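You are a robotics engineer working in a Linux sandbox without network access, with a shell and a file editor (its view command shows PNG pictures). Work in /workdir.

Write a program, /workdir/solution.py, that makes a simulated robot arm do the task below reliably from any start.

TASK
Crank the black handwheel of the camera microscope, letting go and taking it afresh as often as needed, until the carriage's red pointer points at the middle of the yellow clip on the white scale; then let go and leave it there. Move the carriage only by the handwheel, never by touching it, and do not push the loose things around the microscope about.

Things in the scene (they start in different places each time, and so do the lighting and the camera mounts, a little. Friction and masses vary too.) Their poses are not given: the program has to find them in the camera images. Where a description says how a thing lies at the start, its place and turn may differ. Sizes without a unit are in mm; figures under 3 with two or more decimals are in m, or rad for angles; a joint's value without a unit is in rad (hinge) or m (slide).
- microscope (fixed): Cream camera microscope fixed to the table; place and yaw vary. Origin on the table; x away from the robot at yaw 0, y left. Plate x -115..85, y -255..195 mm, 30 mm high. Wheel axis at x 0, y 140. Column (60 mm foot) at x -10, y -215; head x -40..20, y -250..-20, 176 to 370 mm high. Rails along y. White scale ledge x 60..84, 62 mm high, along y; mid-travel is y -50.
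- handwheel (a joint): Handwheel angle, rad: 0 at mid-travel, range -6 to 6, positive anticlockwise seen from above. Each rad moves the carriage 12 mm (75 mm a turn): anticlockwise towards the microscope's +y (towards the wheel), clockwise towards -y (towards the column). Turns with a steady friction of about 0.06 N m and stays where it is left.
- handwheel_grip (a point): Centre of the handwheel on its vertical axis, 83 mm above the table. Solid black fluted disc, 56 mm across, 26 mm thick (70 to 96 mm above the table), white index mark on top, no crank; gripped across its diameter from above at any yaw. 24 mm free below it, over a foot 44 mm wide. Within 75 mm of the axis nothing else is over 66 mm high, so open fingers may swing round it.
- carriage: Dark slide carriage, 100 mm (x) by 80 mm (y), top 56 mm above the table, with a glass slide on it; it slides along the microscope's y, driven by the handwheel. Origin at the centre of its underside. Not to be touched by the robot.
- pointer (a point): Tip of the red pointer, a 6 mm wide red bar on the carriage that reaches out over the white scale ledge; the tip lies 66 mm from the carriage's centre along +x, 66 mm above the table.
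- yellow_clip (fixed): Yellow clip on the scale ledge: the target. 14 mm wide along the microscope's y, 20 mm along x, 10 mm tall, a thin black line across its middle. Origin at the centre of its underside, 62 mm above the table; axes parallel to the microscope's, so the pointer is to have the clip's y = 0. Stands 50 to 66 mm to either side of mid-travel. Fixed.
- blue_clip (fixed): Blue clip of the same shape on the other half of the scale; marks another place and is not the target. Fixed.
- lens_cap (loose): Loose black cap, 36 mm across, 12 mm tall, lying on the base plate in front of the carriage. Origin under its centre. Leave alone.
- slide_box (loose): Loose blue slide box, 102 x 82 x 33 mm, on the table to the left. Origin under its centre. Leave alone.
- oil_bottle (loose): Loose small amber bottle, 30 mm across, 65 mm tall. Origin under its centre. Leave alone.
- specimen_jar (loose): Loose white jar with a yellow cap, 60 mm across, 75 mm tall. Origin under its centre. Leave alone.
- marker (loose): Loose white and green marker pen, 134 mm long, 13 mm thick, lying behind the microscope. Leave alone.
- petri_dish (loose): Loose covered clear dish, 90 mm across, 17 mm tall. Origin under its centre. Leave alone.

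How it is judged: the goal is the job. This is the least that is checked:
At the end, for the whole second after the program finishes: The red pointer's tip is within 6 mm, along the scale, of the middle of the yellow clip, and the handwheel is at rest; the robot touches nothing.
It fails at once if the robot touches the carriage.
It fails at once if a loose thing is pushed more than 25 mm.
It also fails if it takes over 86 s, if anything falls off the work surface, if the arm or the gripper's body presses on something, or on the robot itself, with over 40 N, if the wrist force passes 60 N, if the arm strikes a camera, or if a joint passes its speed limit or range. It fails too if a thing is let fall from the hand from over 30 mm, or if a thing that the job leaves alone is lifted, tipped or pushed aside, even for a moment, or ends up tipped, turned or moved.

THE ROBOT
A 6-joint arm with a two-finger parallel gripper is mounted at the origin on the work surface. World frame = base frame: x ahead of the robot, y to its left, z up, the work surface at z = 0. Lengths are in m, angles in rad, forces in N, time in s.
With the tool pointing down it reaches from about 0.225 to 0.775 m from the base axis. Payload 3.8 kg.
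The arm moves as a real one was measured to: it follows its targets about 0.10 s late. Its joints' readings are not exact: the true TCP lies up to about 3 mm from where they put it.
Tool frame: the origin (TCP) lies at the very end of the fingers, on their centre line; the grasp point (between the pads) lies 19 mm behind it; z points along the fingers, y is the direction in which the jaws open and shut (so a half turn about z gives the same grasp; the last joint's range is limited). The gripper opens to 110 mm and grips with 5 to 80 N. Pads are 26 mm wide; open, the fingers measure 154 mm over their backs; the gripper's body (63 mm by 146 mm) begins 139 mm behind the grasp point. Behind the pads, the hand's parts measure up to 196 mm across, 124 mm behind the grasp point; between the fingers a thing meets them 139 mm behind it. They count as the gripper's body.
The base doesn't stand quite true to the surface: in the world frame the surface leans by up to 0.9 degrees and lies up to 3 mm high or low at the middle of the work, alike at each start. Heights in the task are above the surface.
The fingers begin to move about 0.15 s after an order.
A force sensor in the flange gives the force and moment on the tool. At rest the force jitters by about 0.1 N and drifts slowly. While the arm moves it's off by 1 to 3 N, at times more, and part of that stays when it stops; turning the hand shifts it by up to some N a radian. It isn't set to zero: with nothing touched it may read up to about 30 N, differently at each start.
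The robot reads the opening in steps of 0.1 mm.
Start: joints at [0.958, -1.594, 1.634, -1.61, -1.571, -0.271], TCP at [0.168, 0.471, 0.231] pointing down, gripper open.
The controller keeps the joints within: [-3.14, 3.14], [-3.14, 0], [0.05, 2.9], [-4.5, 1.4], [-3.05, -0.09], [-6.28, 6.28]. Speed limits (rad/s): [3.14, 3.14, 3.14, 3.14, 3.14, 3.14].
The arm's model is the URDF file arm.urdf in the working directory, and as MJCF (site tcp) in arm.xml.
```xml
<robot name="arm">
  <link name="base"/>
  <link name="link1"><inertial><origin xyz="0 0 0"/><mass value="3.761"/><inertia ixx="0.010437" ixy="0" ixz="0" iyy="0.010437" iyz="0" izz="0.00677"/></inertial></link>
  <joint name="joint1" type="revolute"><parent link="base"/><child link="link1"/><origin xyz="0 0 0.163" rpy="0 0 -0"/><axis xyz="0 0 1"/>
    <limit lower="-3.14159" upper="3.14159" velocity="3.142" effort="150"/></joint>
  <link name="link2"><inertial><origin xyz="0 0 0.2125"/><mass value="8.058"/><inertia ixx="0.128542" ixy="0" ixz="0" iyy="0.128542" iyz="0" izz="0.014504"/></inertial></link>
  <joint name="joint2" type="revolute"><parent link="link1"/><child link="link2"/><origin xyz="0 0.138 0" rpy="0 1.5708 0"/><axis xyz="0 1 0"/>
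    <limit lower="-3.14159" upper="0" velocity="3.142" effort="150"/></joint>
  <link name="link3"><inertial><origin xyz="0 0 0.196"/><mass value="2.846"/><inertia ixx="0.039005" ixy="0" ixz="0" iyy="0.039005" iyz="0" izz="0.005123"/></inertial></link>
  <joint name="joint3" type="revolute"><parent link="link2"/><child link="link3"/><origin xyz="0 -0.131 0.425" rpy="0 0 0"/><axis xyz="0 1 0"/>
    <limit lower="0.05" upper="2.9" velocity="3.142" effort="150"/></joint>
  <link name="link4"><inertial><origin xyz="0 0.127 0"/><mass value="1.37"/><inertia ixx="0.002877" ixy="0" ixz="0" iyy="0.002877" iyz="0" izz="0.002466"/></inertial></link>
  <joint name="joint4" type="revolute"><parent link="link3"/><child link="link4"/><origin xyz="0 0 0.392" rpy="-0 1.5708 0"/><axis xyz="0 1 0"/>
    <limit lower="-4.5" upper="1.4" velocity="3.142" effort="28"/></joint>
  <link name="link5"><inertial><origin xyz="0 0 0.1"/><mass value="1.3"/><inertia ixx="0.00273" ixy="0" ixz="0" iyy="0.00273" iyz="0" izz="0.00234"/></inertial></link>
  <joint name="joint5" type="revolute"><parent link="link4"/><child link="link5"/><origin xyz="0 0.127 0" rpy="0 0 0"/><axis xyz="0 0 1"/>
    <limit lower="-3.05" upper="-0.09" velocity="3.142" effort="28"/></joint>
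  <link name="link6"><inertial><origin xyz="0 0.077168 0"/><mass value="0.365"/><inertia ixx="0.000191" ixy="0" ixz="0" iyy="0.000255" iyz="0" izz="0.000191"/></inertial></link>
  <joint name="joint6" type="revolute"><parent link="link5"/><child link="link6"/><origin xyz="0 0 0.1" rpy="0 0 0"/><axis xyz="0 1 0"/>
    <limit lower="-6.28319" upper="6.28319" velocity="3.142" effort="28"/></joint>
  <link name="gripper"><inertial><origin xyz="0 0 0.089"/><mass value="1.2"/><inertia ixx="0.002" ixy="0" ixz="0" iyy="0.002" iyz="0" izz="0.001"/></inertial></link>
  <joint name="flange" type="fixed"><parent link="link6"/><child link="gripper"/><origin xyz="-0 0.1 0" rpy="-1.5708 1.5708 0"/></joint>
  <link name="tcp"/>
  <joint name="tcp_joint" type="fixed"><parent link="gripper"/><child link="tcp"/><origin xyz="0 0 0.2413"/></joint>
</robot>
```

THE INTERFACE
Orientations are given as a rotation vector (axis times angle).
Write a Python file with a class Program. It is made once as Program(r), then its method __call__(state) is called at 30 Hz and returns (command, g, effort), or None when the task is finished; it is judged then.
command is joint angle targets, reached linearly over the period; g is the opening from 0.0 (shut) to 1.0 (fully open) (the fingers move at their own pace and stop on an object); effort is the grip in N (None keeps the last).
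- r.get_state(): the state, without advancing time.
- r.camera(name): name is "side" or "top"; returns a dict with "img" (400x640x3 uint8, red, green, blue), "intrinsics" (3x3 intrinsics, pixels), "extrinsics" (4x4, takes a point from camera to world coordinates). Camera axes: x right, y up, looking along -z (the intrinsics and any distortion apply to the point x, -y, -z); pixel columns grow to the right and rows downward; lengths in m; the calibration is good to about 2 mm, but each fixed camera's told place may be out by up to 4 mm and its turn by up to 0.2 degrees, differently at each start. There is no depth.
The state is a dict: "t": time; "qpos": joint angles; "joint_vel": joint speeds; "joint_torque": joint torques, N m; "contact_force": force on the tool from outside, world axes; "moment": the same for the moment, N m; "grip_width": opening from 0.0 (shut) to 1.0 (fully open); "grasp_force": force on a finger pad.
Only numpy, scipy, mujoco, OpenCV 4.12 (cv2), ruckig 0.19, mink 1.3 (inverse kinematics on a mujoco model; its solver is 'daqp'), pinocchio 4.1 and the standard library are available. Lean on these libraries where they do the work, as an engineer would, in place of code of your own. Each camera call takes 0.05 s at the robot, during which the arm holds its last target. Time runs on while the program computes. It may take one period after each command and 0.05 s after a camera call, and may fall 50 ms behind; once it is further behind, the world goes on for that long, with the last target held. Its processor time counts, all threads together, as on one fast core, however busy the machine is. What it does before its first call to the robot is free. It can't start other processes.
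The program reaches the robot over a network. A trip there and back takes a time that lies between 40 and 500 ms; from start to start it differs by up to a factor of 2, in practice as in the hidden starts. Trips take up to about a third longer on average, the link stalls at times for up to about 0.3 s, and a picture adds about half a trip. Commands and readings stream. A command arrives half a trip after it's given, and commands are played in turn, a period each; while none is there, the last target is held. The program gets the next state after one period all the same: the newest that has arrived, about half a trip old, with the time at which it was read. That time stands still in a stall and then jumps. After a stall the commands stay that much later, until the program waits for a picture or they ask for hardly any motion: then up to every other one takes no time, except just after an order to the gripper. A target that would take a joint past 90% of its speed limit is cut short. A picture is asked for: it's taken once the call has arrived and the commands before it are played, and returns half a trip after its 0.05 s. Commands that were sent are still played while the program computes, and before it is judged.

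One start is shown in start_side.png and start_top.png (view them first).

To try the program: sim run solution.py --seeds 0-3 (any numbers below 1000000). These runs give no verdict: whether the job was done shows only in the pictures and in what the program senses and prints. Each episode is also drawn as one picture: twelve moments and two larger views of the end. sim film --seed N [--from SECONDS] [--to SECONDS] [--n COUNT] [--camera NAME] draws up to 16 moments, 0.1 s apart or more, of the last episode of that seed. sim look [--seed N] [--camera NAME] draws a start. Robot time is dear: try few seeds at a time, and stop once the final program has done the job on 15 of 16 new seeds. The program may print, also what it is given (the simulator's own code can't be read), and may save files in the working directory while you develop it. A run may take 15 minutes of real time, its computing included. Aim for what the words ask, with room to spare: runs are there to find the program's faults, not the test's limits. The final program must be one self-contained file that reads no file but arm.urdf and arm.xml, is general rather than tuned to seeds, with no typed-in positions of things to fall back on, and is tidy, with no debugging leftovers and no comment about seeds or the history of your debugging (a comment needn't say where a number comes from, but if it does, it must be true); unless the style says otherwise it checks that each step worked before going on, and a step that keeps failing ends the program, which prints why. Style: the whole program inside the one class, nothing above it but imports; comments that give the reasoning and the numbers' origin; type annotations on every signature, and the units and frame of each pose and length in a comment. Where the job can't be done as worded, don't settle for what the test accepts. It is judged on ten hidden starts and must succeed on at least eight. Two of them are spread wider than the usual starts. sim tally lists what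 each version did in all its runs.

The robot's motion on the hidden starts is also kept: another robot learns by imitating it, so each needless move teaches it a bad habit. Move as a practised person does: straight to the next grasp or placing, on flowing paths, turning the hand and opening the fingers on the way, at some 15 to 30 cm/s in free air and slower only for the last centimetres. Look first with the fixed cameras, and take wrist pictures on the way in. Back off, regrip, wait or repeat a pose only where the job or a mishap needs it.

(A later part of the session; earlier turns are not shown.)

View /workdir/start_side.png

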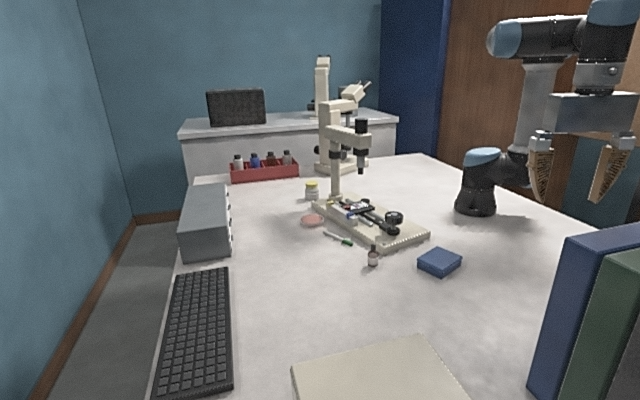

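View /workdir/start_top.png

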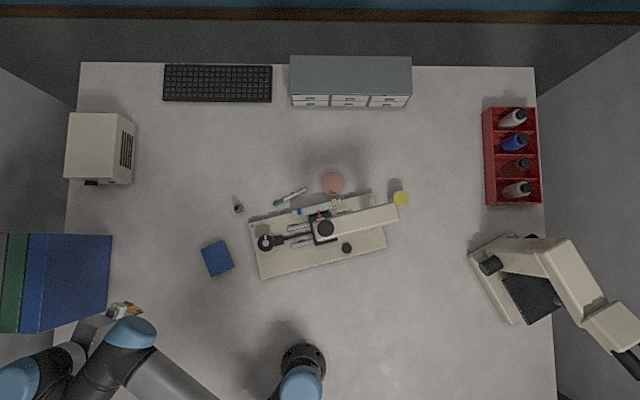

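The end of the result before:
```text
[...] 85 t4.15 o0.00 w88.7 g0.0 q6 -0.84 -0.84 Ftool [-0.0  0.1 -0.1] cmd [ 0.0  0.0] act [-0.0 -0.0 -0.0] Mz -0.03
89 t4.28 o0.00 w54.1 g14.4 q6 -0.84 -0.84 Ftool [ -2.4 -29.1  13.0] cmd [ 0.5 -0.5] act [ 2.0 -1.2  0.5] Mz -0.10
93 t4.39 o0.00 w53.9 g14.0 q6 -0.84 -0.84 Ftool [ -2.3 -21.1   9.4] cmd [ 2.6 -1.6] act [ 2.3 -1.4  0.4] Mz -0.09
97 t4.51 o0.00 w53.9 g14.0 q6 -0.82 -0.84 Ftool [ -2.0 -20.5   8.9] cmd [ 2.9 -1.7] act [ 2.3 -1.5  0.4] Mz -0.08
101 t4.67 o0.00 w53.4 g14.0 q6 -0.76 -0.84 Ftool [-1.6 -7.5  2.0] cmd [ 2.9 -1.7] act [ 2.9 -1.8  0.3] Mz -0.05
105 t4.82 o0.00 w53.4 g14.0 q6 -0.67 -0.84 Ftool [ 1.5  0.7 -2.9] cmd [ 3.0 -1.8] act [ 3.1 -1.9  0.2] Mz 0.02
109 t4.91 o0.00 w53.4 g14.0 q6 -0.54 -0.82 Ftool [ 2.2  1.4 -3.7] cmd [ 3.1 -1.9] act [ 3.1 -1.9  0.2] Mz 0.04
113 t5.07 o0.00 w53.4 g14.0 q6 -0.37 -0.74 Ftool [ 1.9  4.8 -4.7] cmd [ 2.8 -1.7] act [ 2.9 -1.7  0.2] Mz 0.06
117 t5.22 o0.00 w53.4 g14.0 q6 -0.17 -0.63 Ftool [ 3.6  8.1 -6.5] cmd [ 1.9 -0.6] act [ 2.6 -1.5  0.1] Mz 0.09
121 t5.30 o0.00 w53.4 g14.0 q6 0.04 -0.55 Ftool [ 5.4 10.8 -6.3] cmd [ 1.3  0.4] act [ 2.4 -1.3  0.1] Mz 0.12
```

```bash
cd /workdir; (cat solution.py; cat <<'E'

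_B=Program
class Program(_B):
    first=True
    def _reach(s):
        yield from super()._reach()
        s.WRIST_RANGE=5.0; s.scene[s.CARRIAGE]+=14
    def _turn_wheel(s,a):
        print('turn',round(a,2),'from q6',s.arm.q[5].round(2)); yield from super()._turn_wheel(a)
E
) > dev/fault.py; sim run dev/fault.py --seeds 8; sed -n 75,345p solution.py
```

```text
seed 8: ran (17.37 s, 0.9 s of it while the program computed)
  peaks (forces smoothed over 0.04 s; joint_speed as a share of its limit): {'wrist_N': 27.13, 'joint_speed': 0.5}
  printed:
    turn 3.37 from q6 -0.97
    turn 1.17 from q6 -3.34
    Done: the pointer is seen 0.0 mm from the clip's middle.
seed 8 drawn, picture: /workdir/pics/film_24_8.png
1 run
        "camera": (True, None, 0.1, -31, 11, -69, -27, 322, 372),
    }
    SAME_PAINT = {"red bar": "red block", "yellow tab": "yellow clip", "blue tab": "blue clip"}

    # The cameras sharpen brightness and smear colour. Widths (pixels) and gain are fitted to
    # their pictures; the misfits (grey levels) weigh brightness against the much cleaner colour.
    LUMA_BLUR, SHARPEN_BLUR, SHARPEN_GAIN, CHROMA_BLUR = 0.6, 1.3, 0.45, 1.85
    LUMA_MISFIT, CHROMA_MISFIT = 6.0, 0.5
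    SIDE_BIAS = -1.8  # mm, scope y: mean of side less top readings, for clips that both could see
    # Colours are tested as differences, which the light's tint leaves alone (grey levels): Cb of
    # the blue clip over the yellow, as a rule 30 or more; Cr of the pointer over its surroundings.
    MIN_CLIP_CONTRAST, MIN_RED = 15.0, 5.0

    # ------------------------------------------------------------------ the motion
    PERIOD = 1 / 30  # s
    FULL_OPENING = 110.0  # mm
    CLEAR_OPENING = 0.85  # share of the full opening: 19 mm of air on each side of the wheel
    # Fingertip height (mm, scope). It leaves 15 mm of the rim between the pads; a deeper grasp
    # could set the wrist's housing, about 300 mm above the tips, on the microscope's 370 mm head.
    GRASP_HEIGHT = 81.0
    # The wheel's friction (0.06 N m) asks only about 1 N along each pad, and a finger that meets
    # the rim first pushes the wrist with twice the grip, so the grip is kept light.
    GRIP, FIRM_GRIP = 14.0, 18.0  # N
    COMPLIANCE = 3e-5  # m/N of sideways give that the joints do not show, measured on the wheel
    WRIST_RANGE = 6.1  # rad, a little inside the last joint's limit
    FORCE_LIMIT = 45.0  # N, short of the task's 60 N
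    TOLERANCE = 2.5  # mm along the scale: above the scatter of a reading, well inside the 6 mm
    MAX_TURNS = 5

    def __init__(self, r: Any) -> None:
        cv2.setNumThreads(1)
        self.robot = r
        model = mujoco.MjModel.from_xml_path("arm.xml")
        self.arm = mink.Configuration(model)  # as commanded
        self.sensed = mink.Configuration(model)  # as read
        self.tcp_task = mink.FrameTask("tcp", "site", position_cost=1.0, orientation_cost=0.3)

        # Face 0 is the background; each part then has its flanks, its +y face and its top.
        names = list(self.PARTS)
        self.paint = {name: 1 + names.index(self.SAME_PAINT.get(name, name)) for name in names}
        self.face_paint = np.r_[0, np.repeat(list(self.paint.values()), 3)]
        self.face_brightness = np.r_[0.8, np.repeat([part[2] for part in self.PARTS.values()], 3)]
        self.corners = [self._prism(part[0], part[3:]) for part in self.PARTS.values()]

        self.state: dict = {}
        self.scene = np.zeros(len(self.STEP))
        self.fitted: list[dict] = []  # the survey's windows on the microscope: top, side
        self.position = np.zeros(3)  # commanded TCP; m, world
        self.rotation = Rotation.identity()  # commanded; tool to world
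        self.opening, self.grip = 1.0, self.GRIP
        self.force_zero = np.zeros(3)  # N, world: the reading with nothing touched
        self.commands = self._run()

    def __call__(self, state: dict) -> Optional[tuple]:
        self.state = state
        try:
            return next(self.commands, None)
        except self.Failure as reason:
            print(f"Stopped: {reason}")
            return None

    # ================================================================== the job
    def _run(self) -> Iterator[tuple]:
        """Look, take the wheel, crank it, let go."""
        tcp = self._tcp()
        self.arm.update(self.sensed.q)
        self.position, self.rotation = tcp[:3, 3], Rotation.from_matrix(tcp[:3, :3])
        self.force_zero = np.array(self.state["contact_force"])

        self._survey()
        try:
            yield from self._reach()
            yield from self._grasp()
            yield from self._crank()
        except self.Failure:
            yield from self._leave()
            raise
        yield from self._leave()
        print(f"Done: the pointer is seen {abs(self._gap()):.1f} mm from the clip's middle.")

    def _gap(self) -> float:
        """From the pointer to the yellow clip; mm along the scope's y."""
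        return self.scene[self.YELLOW] - self.scene[self.CARRIAGE]

    def _reach(self) -> Iterator[tuple]:
        """One sweep from the start to the grasp, turning the hand on the way."""
        goal = self._to_world(self.scene, np.array([0, self.WHEEL_Y, self.GRASP_HEIGHT]))  # m
        turn = self._gap() / self.MM_PER_RAD

        # The jaws should end the turn in line with the side camera, where they hide least.
        # Of the grasps that do so, take the nearest that leaves the wrist room for the turn.
        sight = self.fitted[1]["extrinsics"][:3, 3] - goal
        jaws = self.rotation.apply([0, 1, 0])
        swing = np.arctan2(sight[1], sight[0]) - np.arctan2(jaws[1], jaws[0]) - turn
        swings = swing + np.pi * np.arange(-5, 6)
        start = self.arm.q
        wrists = self._solve(goal, self.rotation)[5] - swings  # the last joint's axis points down
        self.arm.update(start)
        spare = 0.4  # rad kept for a correction
        fits = np.maximum(abs(wrists), abs(wrists - turn)) < self.WRIST_RANGE - spare
        swing = min(swings[fits], key=abs)

        # Three control points on the wheel's axis make the last centimetres a plain descent.
        up = np.array([0, 0, 1.0])
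        points = [self.position, goal + 0.16 * up, goal + 0.10 * up, goal]
        lean = np.r_[self.scene[[self.LEAN_X, self.LEAN_Y]], 0]
        first = self.rotation
        self.opening = self.CLEAR_OPENING
        for position, share in self._sweep(points):
            part = np.sin(np.pi / 2 * min(share / 0.9, 1))  # done turning before the wheel
            self.position = position
            self.rotation = (Rotation.from_rotvec(part * lean)
                             * Rotation.from_rotvec(part * swing * up) * first)
            self._guard("on the way to the wheel")
            yield self._command()

    def _grasp(self) -> Iterator[tuple]:
        """Shut the fingers and see that they stop on something as wide as the wheel."""
        self.opening = 0.0
        held = 0
        for _ in range(round(4 / self.PERIOD)):
            yield self._command()
            excess = self._excess()  # mm; about -2.5 in a firm grasp
            if excess > 28:  # still 14 mm from the rim on each side: a good time to zero
                self.force_zero += 0.5 * self._force()
            elif excess < -12:
                raise self.Failure("the fingers shut without meeting the wheel")
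            else:
                self._ease_to(self._seat())
            held = held + 1 if excess < 1.5 and self.state["grasp_force"] > self.grip / 2 else 0
            if held == 3:
                return
        raise self.Failure("the fingers got no firm hold of the wheel")

    def _crank(self) -> Iterator[tuple]:
        """Turn by what is lacking and look, still holding on, until the pointer is there."""
        for _ in range(self.MAX_TURNS):
            turn = self._gap() / self.MM_PER_RAD
            overrun = abs(self.arm.q[5] - turn) - self.WRIST_RANGE
            if overrun > 0:  # the wrist would run out: let go, turn back and take hold afresh
                yield from self._release()
                for self.rotation in self._spin(-np.sign(turn) * (overrun + 0.5)):
                    yield self._command()
                yield from self._grasp()
            yield from self._turn_wheel(turn)
            for _ in range(3):  # the arm runs 0.1 s behind its targets
                yield self._command()
            self._read_pointer()
            if abs(self._gap()) <= self.TOLERANCE:
                return
            self.grip = self.FIRM_GRIP  # the pads may have slipped
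        raise self.Failure(f"the pointer is still {abs(self._gap()):.1f} mm from the clip")

    def _release(self) -> Iterator[tuple]:
        """Open the fingers and see that they come clear of the rim."""
        self.opening = self.CLEAR_OPENING
        for _ in range(round(3 / self.PERIOD)):
            yield self._command()
            if self._excess() > 8:
                return
        raise self.Failure("the fingers do not open")

    def _leave(self) -> Iterator[tuple]:
        """Let go and rise 60 mm, which leaves the fingertips 45 mm over the wheel."""
        yield from self._release()
        for position, _ in self._sweep([self.position, self.position + [0, 0, 0.06]]):
            self.position = position
            yield self._command()

    # ================================================================== moving
    def _spin(self, angle: float) -> Iterator[Rotation]:
        """Per period, the hand's rotation (tool to world) as it turns about its own axis by
        angle (rad, anticlockwise seen from above)."""
        first = self.rotation
        for turned in self._ramp(angle, speed=1.6, acceleration=2.0):
            yield first * Rotation.from_rotvec([0, 0, -turned])

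    def _turn_wheel(self, angle: float) -> Iterator[tuple]:
        """Turn the held wheel by angle (rad, anticlockwise seen from above).

        The cameras place the axis only to some mm. Shutting the jaws takes out the error across
        the pads, but that along them stays, so the hand has to circle the axis at that radius.
        Merely giving way would lag by the network's delay; a Kalman filter learns the circle.
        """
        def to_tcp(pads: np.ndarray) -> np.ndarray:
            """Takes the circle to the TCP's x, y, given the tool's x axis (world)."""
            return np.c_[np.eye(2), pads[:2]]

        circle = np.r_[self.position[:2], 0]  # the axis' x, y (world) and the signed radius; m
        # At first the hand's seat is known to 1 mm, the axis' place along the pads to 3 mm.
        # Each reading is taken as good to 0.3 mm, and the grasp may creep 0.03 mm a period.
        slide = np.r_[-self.rotation.apply([1, 0, 0])[:2], 1]
        doubt = np.diag([0.001, 0.001, 0]) ** 2 + 0.003 ** 2 * np.outer(slide, slide)
        for self.rotation in self._spin(angle):
            doubt += np.eye(3) * 0.00003 ** 2
            sees = to_tcp(self._tcp()[:, 0])
            gain = doubt @ sees.T @ np.linalg.inv(sees @ doubt @ sees.T + np.eye(2) * 0.0003 ** 2)
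            circle += gain @ (self._seat() - sees @ circle)
            doubt -= gain @ sees @ doubt
            self._ease_to(to_tcp(self.rotation.apply([1, 0, 0])) @ circle)
            # The sensor's zero wanders as the hand turns; following it slowly leaves the knocks.
            self.force_zero += self._force() * self.PERIOD / 3.0
            self._guard("while turning the wheel")
            yield self._command()

    def _seat(self) -> np.ndarray:
        """Where the TCP would hold the wheel without a sideways push; x, y in m, world."""
        push = self._force()[:2]  # N, world
        # One finger alone on the rim pushes with twice the grip, and the jaws then stand wider
        # than the wheel by twice the hand's offset.
        offset = max(self._excess(), 0) / 2000  # m
        return self._tcp()[:2, 3] + push * (self.COMPLIANCE + offset / (2 * self.grip))

    def _excess(self) -> float:
        """How much wider than the wheel the jaws stand; mm."""
        return self.state["grip_width"] * self.FULL_OPENING - self.WHEEL_DIAMETER

    def _ease_to(self, place: np.ndarray) -> None:
        """Shift the commanded TCP towards place (x, y in m, world), at 15 mm/s at most an axis."""
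        step = np.clip(0.5 * (place - self.position[:2]), -0.0005, 0.0005)
        self.position = self.position + np.r_[step, 0]

    def _tcp(self) -> np.ndarray:
        """The TCP's pose by the joints' readings: 4 x 4, tool to world, m."""
        self.sensed.update(np.array(self.state["qpos"]))
        return self.sensed.get_transform_frame_to_world("tcp", "site").as_matrix()

    def _force(self) -> np.ndarray:
        """Force on the tool from outside; N, world."""
        return self.state["contact_force"] - self.force_zero

    def _guard(self, when: str) -> None:
        force = np.linalg.norm(self._force())
        if force > self.FORCE_LIMIT:
            raise self.Failure(f"the hand met {force:.0f} N {when}")

    def _sweep(self, points: Sequence[np.ndarray]) -> Iterator[tuple[np.ndarray, float]]:
        """Per period, the place (m, world) on the points' Bezier curve and the share covered."""
        curve = BPoly(np.array(points)[:, None], [0, 1])
        knots = np.linspace(0, 1, 400)
        length = np.r_[0, np.linalg.norm(np.diff(curve(knots), axis=0), axis=1).cumsum()]  # m
        for covered in self._ramp(length[-1], speed=0.28, acceleration=0.45):
            yield curve(np.interp(covered, length, knots)), covered / length[-1]

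    def _ramp(self, distance: float, speed: float, acceleration: float) -> Iterator[float]:
        """Per period, the progress of a jerk-limited move from rest to rest (m or rad, and s)."""
        move, profile = ruckig.InputParameter(1), ruckig.Trajectory(1)
        move.current_position, move.target_position = [0.0], [distance]
        move.max_velocity, move.max_acceleration = [speed], [acceleration]
        move.max_jerk = [6 * acceleration]
        ruckig.Ruckig(1).calculate(move, profile)
        for t in np.arange(0, profile.duration, self.PERIOD) + self.PERIOD:
            yield profile.at_time(min(t, profile.duration))[0][0]

    def _solve(self, position: np.ndarray, rotation: Rotation) -> np.ndarray:
        """Joint angles, next to the last ones, for a TCP pose (m, world; tool to world)."""
        turn = mink.SO3.from_matrix(rotation.as_matrix())
        self.tcp_task.set_target(mink.SE3.from_rotation_and_translation(turn, position))
        for _ in range(50):
            if np.linalg.norm(self.tcp_task.compute_error(self.arm)) < 1e-5:
                return self.arm.q
            step = mink.solve_ik(self.arm, [self.tcp_task], 1.0, "daqp", damping=1e-6)
            self.arm.integrate_inplace(step, 0.3 / max(abs(step).max(), 0.3))  # 0.3 rad at most
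        raise self.Failure(f"the arm cannot reach {position.round(3)}")

    def _command(self) -> tuple[np.ndarray, float, float]:
        return self._solve(self.position, self.rotation), self.opening, self.grip

    # ================================================================== seeing
    def _look(self) -> list[dict]:
        """Views from the top and the side; "ycc" holds brightness and zero-centred Cr, Cb."""
```

```bash
cd /workdir; PYTHONPATH=dev python - <<'E'
from ed import *
rp("Widths (pixels) and gain are fitted to\n","Widths (pixels) and gain roughly match\n")
rp("# m/N of sideways give that the joints do not show, measured on the wheel","# m/N, roughly measured: sideways give that the joints do not show")
rp('''when: str) -> None:
''','''when: str) -> None:
        """Give up if the hand runs into something."""
''')
rp("self.GRASP_HEIGHT]))  # m\n","self.GRASP_HEIGHT]))\n")
rp("        goal = self._to_world(self.scene, np.array([0, self.WHEEL_Y, self.GRASP_HEIGHT]))\n","        tips = np.array([0, self.WHEEL_Y, self.GRASP_HEIGHT])  # mm, scope\n        goal = self._to_world(self.scene, tips)  # m, world\n")
rp("goal + 0.10 * up, goal]\n","goal + 0.10 * up, goal]  # m, world\n")
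rp("[:3, 3] - goal\n","[:3, 3] - goal  # m, world\n")
E
sim run solution.py --seeds 1000-1007 | tee /tmp/a.txt | grep -v -e drawn -e printed
```

```text
seed 1000: ran (12.02 s, 0.72 s of it while the program computed)
  peaks (forces smoothed over 0.04 s; joint_speed as a share of its limit): {'wrist_N': 10.21, 'joint_speed': 0.51}
    Done: the pointer is seen 0.5 mm from the clip's middle.
seed 1001: ran (13.36 s, 0.76 s of it while the program computed)
  peaks (forces smoothed over 0.04 s; joint_speed as a share of its limit): {'wrist_N': 13.5, 'joint_speed': 0.51}
    Done: the pointer is seen 0.0 mm from the clip's middle.
seed 1002: ran (12.17 s, 0.67 s of it while the program computed)
  peaks (forces smoothed over 0.04 s; joint_speed as a share of its limit): {'wrist_N': 8.19, 'joint_speed': 0.66}
    Done: the pointer is seen 0.0 mm from the clip's middle.
seed 1003: ran (12.23 s, 0.7 s of it while the program computed)
  peaks (forces smoothed over 0.04 s; joint_speed as a share of its limit): {'wrist_N': 22.07, 'joint_speed': 0.51}
    Done: the pointer is seen 1.0 mm from the clip's middle.
seed 1004: ran (13.15 s, 0.67 s of it while the program computed)
  peaks (forces smoothed over 0.04 s; joint_speed as a share of its limit): {'wrist_N': 22.0, 'joint_speed': 0.66}
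    Done: the pointer is seen 0.0 mm from the clip's middle.
seed 1005: ran (12.59 s, 0.74 s of it while the program computed)
  peaks (forces smoothed over 0.04 s; joint_speed as a share of its limit): {'wrist_N': 13.08, 'joint_speed': 0.76}
    Done: the pointer is seen 0.5 mm from the clip's middle.
seed 1006: ran (12.8 s, 0.68 s of it while the program computed)
  peaks (forces smoothed over 0.04 s; joint_speed as a share of its limit): {'wrist_N': 9.8, 'joint_speed': 0.51}
    Done: the pointer is seen 0.0 mm from the clip's middle.
seed 1007: ran (11.92 s, 0.75 s of it while the program computed)
  peaks (forces smoothed over 0.04 s; joint_speed as a share of its limit): {'wrist_N': 9.78, 'joint_speed': 0.51}
    Done: the pointer is seen 0.5 mm from the clip's middle.
8 run
```

```bash
cd /workdir; sim run solution.py --seeds 1008-1015 | grep -v -e drawn -e printed; sim tally; sim film --help; sim film --seed 1000 --from 11.9 --n 1 --camera top; sim film --seed 1005 --n 16
```

```text
seed 1008: ran (12.77 s, 0.72 s of it while the program computed)
  peaks (forces smoothed over 0.04 s; joint_speed as a share of its limit): {'wrist_N': 6.28, 'joint_speed': 0.76}
    Done: the pointer is seen 0.5 mm from the clip's middle.
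seed 1009: ran (11.96 s, 0.59 s of it while the program computed)
  peaks (forces smoothed over 0.04 s; joint_speed as a share of its limit): {'wrist_N': 8.77, 'joint_speed': 0.62}
    Done: the pointer is seen 0.0 mm from the clip's middle.
seed 1010: ran (13.03 s, 0.92 s of it while the program computed)
  peaks (forces smoothed over 0.04 s; joint_speed as a share of its limit): {'wrist_N': 19.26, 'joint_speed': 0.73}
    Done: the pointer is seen 0.5 mm from the clip's middle.
seed 1011: ran (12.11 s, 0.67 s of it while the program computed)
  peaks (forces smoothed over 0.04 s; joint_speed as a share of its limit): {'wrist_N': 19.79, 'joint_speed': 0.51}
    Done: the pointer is seen 1.0 mm from the clip's middle.
seed 1012: ran (12.62 s, 0.75 s of it while the program computed)
  peaks (forces smoothed over 0.04 s; joint_speed as a share of its limit): {'wrist_N': 12.76, 'joint_speed': 0.73}
    Done: the pointer is seen 0.0 mm from the clip's middle.
seed 1013: ran (12.62 s, 0.61 s of it while the program computed)
  peaks (forces smoothed over 0.04 s; joint_speed as a share of its limit): {'wrist_N': 24.82, 'joint_speed': 0.51}
    Done: the pointer is seen 0.0 mm from the clip's middle.
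seed 1014: ran (11.65 s, 0.88 s of it while the program computed)
  peaks (forces smoothed over 0.04 s; joint_speed as a share of its limit): {'wrist_N': 17.52, 'joint_speed': 0.56}
    Done: the pointer is seen 0.5 mm from the clip's middle.
seed 1015: ran (13.21 s, 0.73 s of it while the program computed)
  peaks (forces smoothed over 0.04 s; joint_speed as a share of its limit): {'wrist_N': 31.72, 'joint_speed': 0.51}
    Done: the pointer is seen 0.5 mm from the clip's middle.
8 run
version 1, dev/grab.py: 2 runs, on seeds 0-1; peak wrist force 0 N, highest fall 0 mm, largest shift of a thing to be left alone 0 mm
version 2, dev/grab.py: 8 runs, on seeds 4,7,14,16,20,24,28,35; peak wrist force 0 N, highest fall 0 mm, largest shift of a thing to be left alone 0 mm
version 3, dev/logged.py: 2 runs, on seeds 0-1; peak wrist force 43 N, highest fall 0 mm, largest shift of a thing to be left alone 0 mm
version 4, dev/logged.py: 3 runs, on seeds 0-1,14; peak wrist force 32 N, highest fall 0 mm, largest shift of a thing to be left alone 0 mm
version 5, dev/logged.py: 5 runs, on seeds 0,4,8,33,36; peak wrist force 31 N, highest fall 0 mm, largest shift of a thing to be left alone 0 mm
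version 6, dev/logged.py: 3 runs, on seeds 21,112,157; peak wrist force 27 N, highest fall 0 mm, largest shift of a thing to be left alone 0 mm
version 7, dev/fault.py: 1 runs, on seeds 8; peak wrist force 27 N, highest fall 0 mm, largest shift of a thing to be left alone 0 mm
version 8, solution.py as it stands: 16 runs, on seeds 1000-1015; peak wrist force 32 N, highest fall 0 mm, largest shift of a thing to be left alone 0 mm
usage: sim film [-h] [--seed SEED] [--from START] [--to STOP] [--n N]
                [--camera CAMERA]

options:
  -h, --help       show this help message and exit
  --seed SEED
  --from START
  --to STOP
  --n N
  --camera CAMERA
picture: /workdir/pics/part_0_1000.png
picture: /workdir/pics/part_1_1005.png
```

```bash
cd /workdir; cat > dev/ends.py <<'E'
import cv2,glob,numpy as np
T=[]
for s in range(1000,1016):
    im=cv2.imread(glob.glob(f'pics/film_*_{s}.png')[0])[675:];t=[]
    for a,(y0,y1,x0,x1),off,z in((im[:,:600],(140,280,240,440),(-22,22),3),(im[:,600:],(190,270,230,370),(26,0),4)):
        y=cv2.cvtColor(a,cv2.COLOR_BGR2YCrCb).astype('f4')-128;r=cv2.blur(np.minimum(y[...,1]+y[...,2],10)*(y[...,0]>-40),(15,9))[y0:y1,x0:x1]
        v,u=np.unravel_index(cv2.GaussianBlur(r,(0,0),3).argmax(),r.shape);u+=x0+off[0];v+=y0+off[1];w,h=(150//z,110//z)
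        t.append(cv2.resize(a[v-h:v+h,u-w:u+w],(450,330),interpolation=2)[45:285])
    t=np.vstack(t);cv2.putText(t,str(s),(3,18),0,.6,(0,0,255),2);T.append(t)
cv2.imwrite('pics/z.png',np.vstack([np.hstack(T[i:i+4]) for i in range(0,16,4)]))
E
python dev/ends.py
```

View /workdir/pics/z.png

View /workdir/pics/part_1_1005.png

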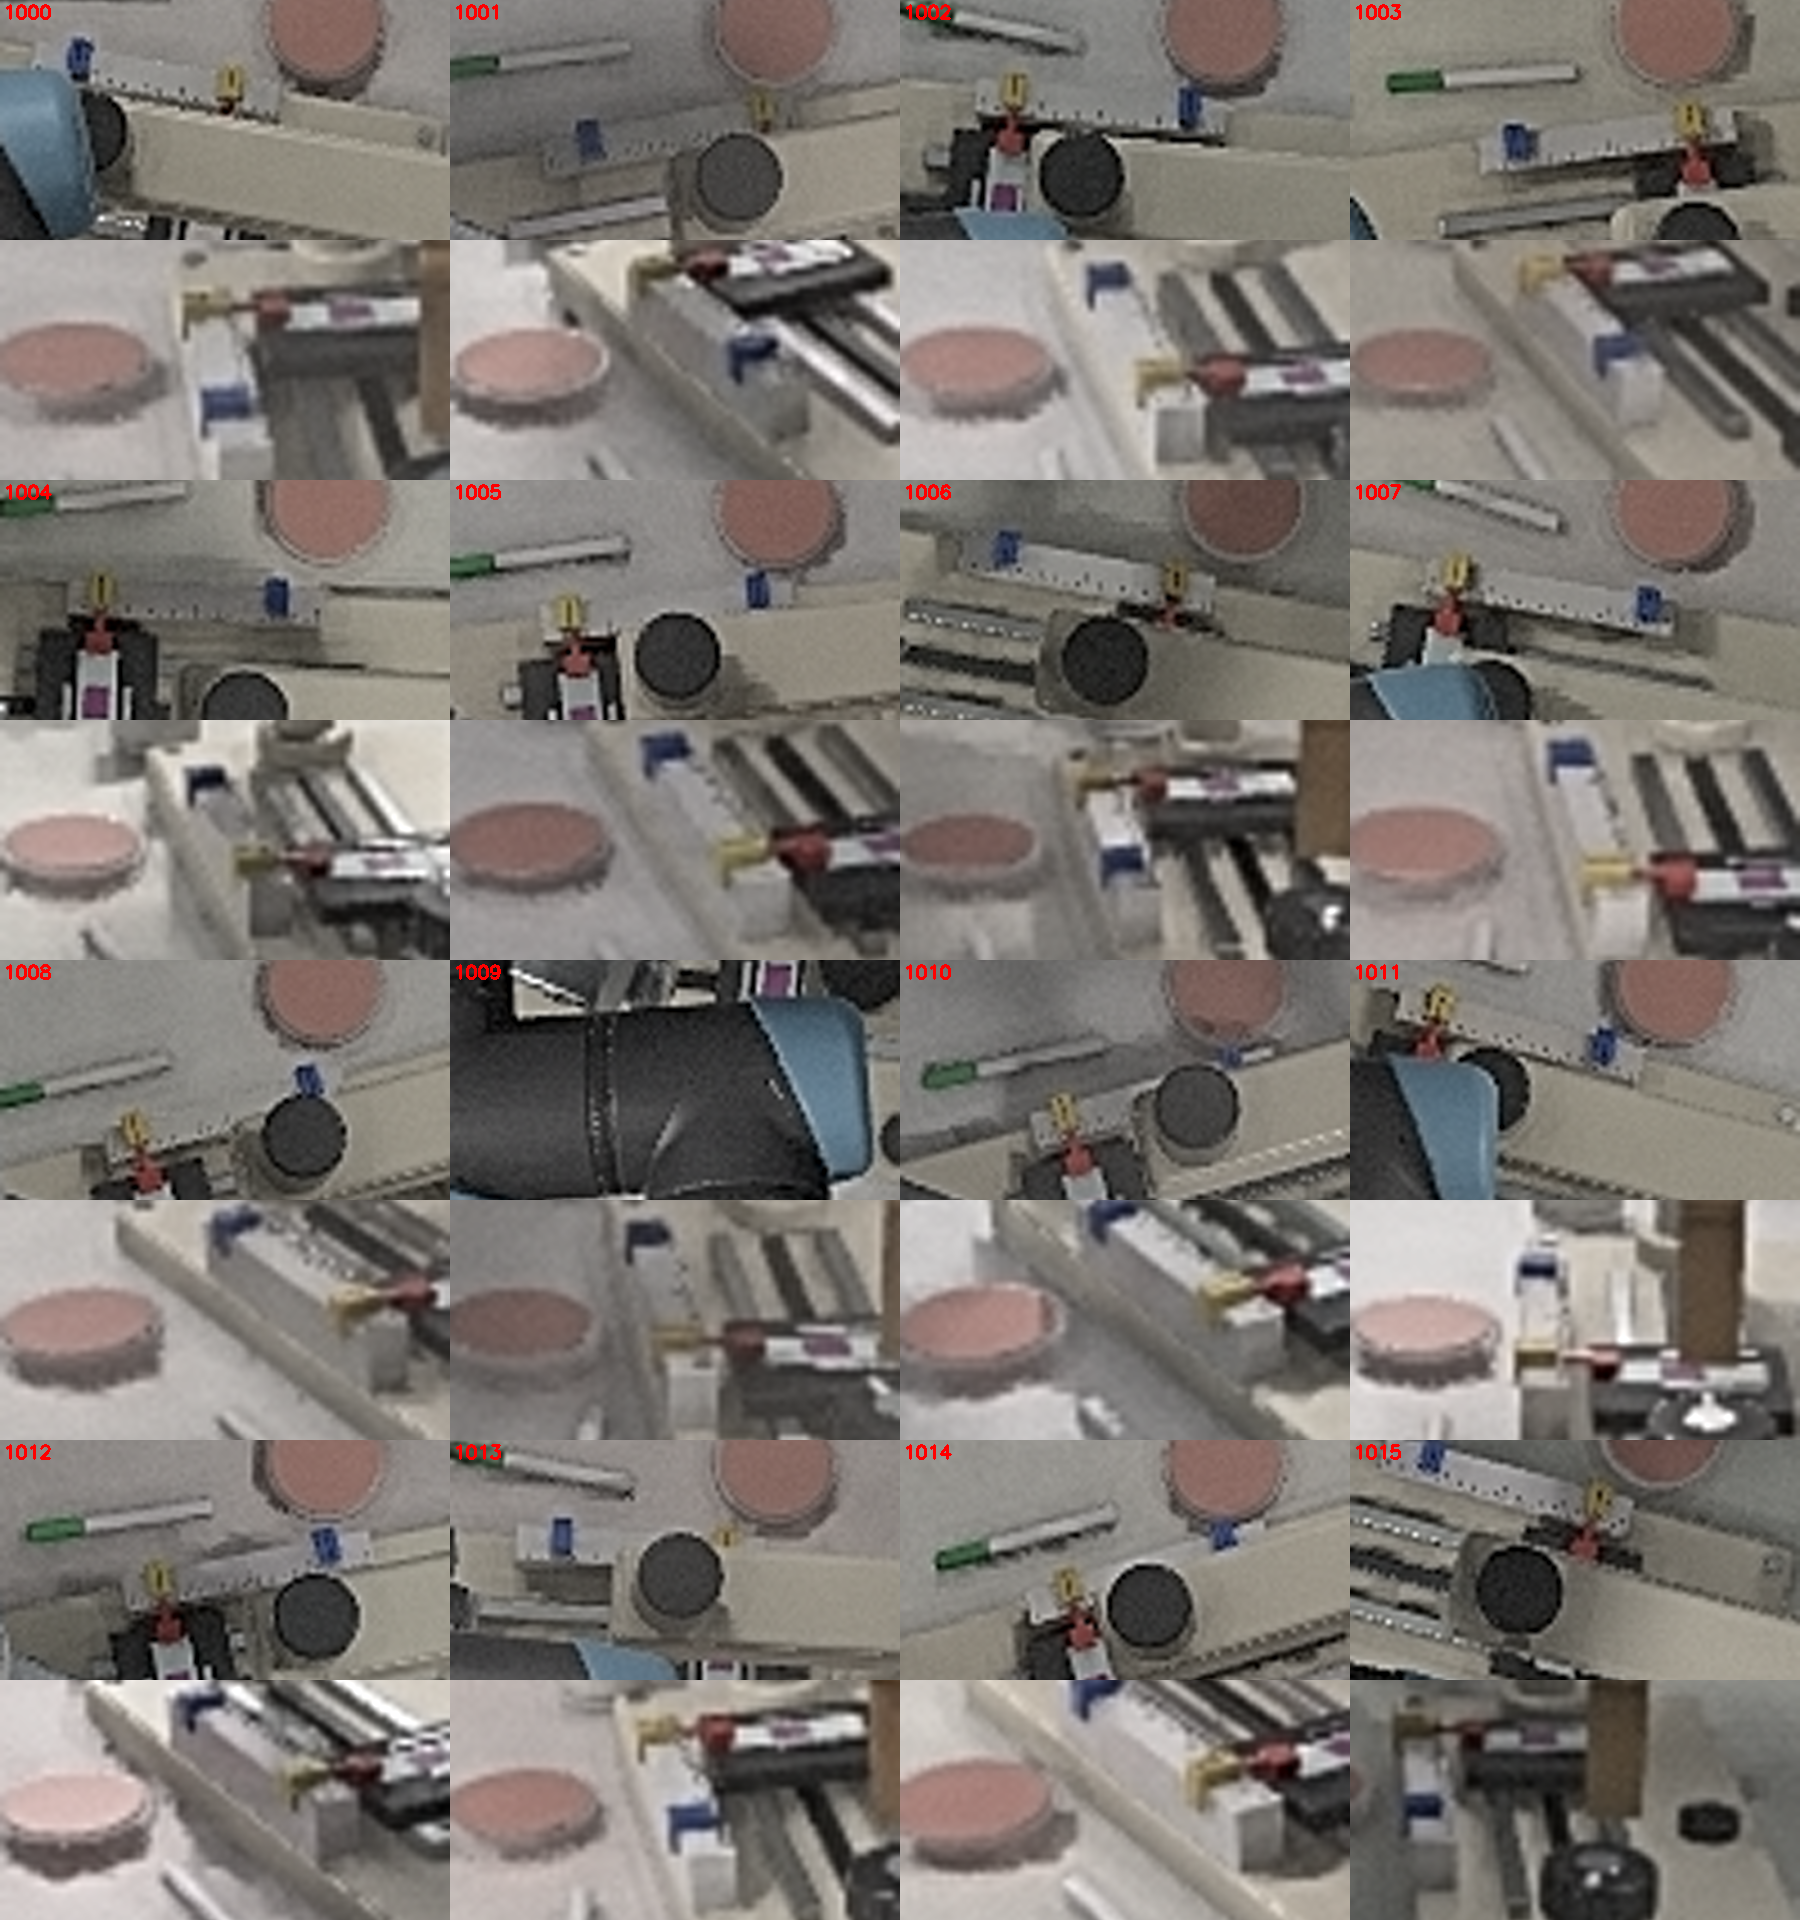

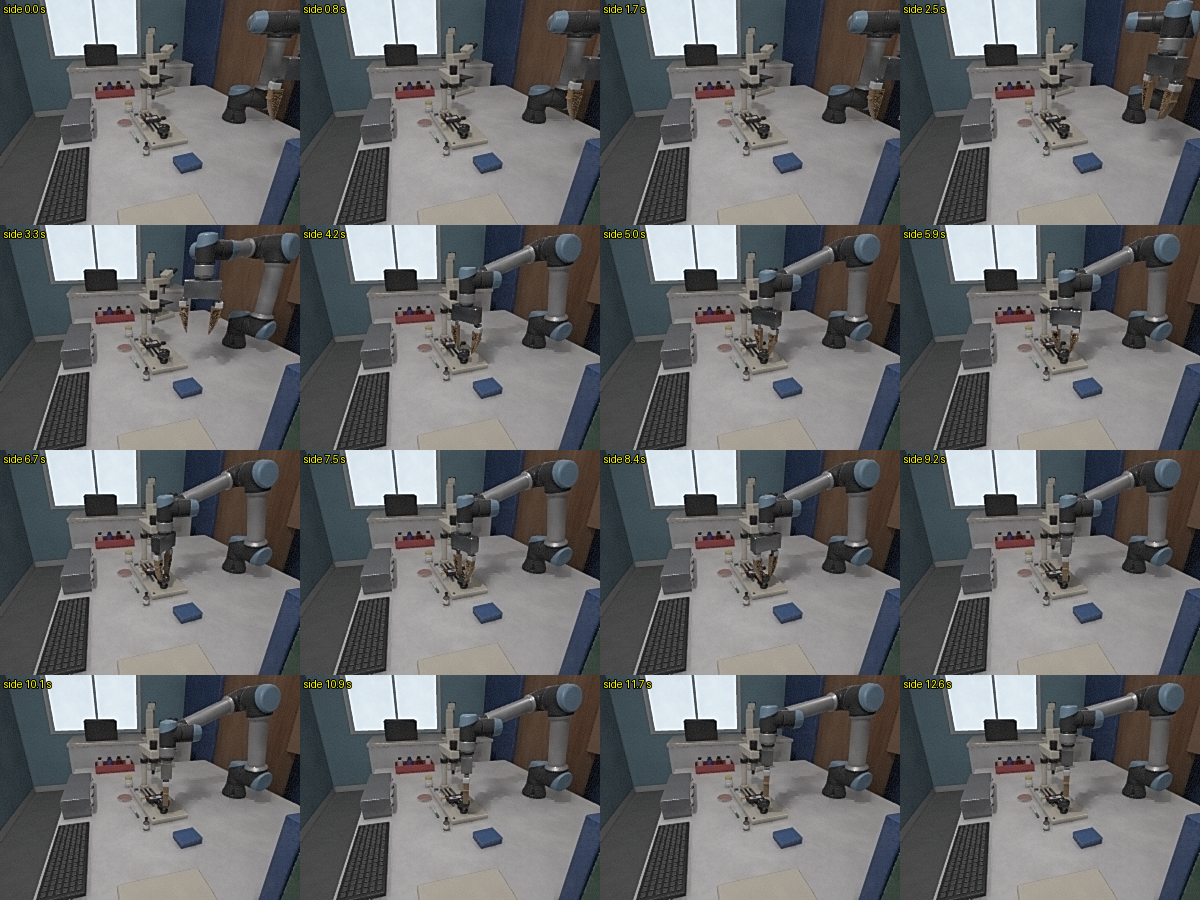

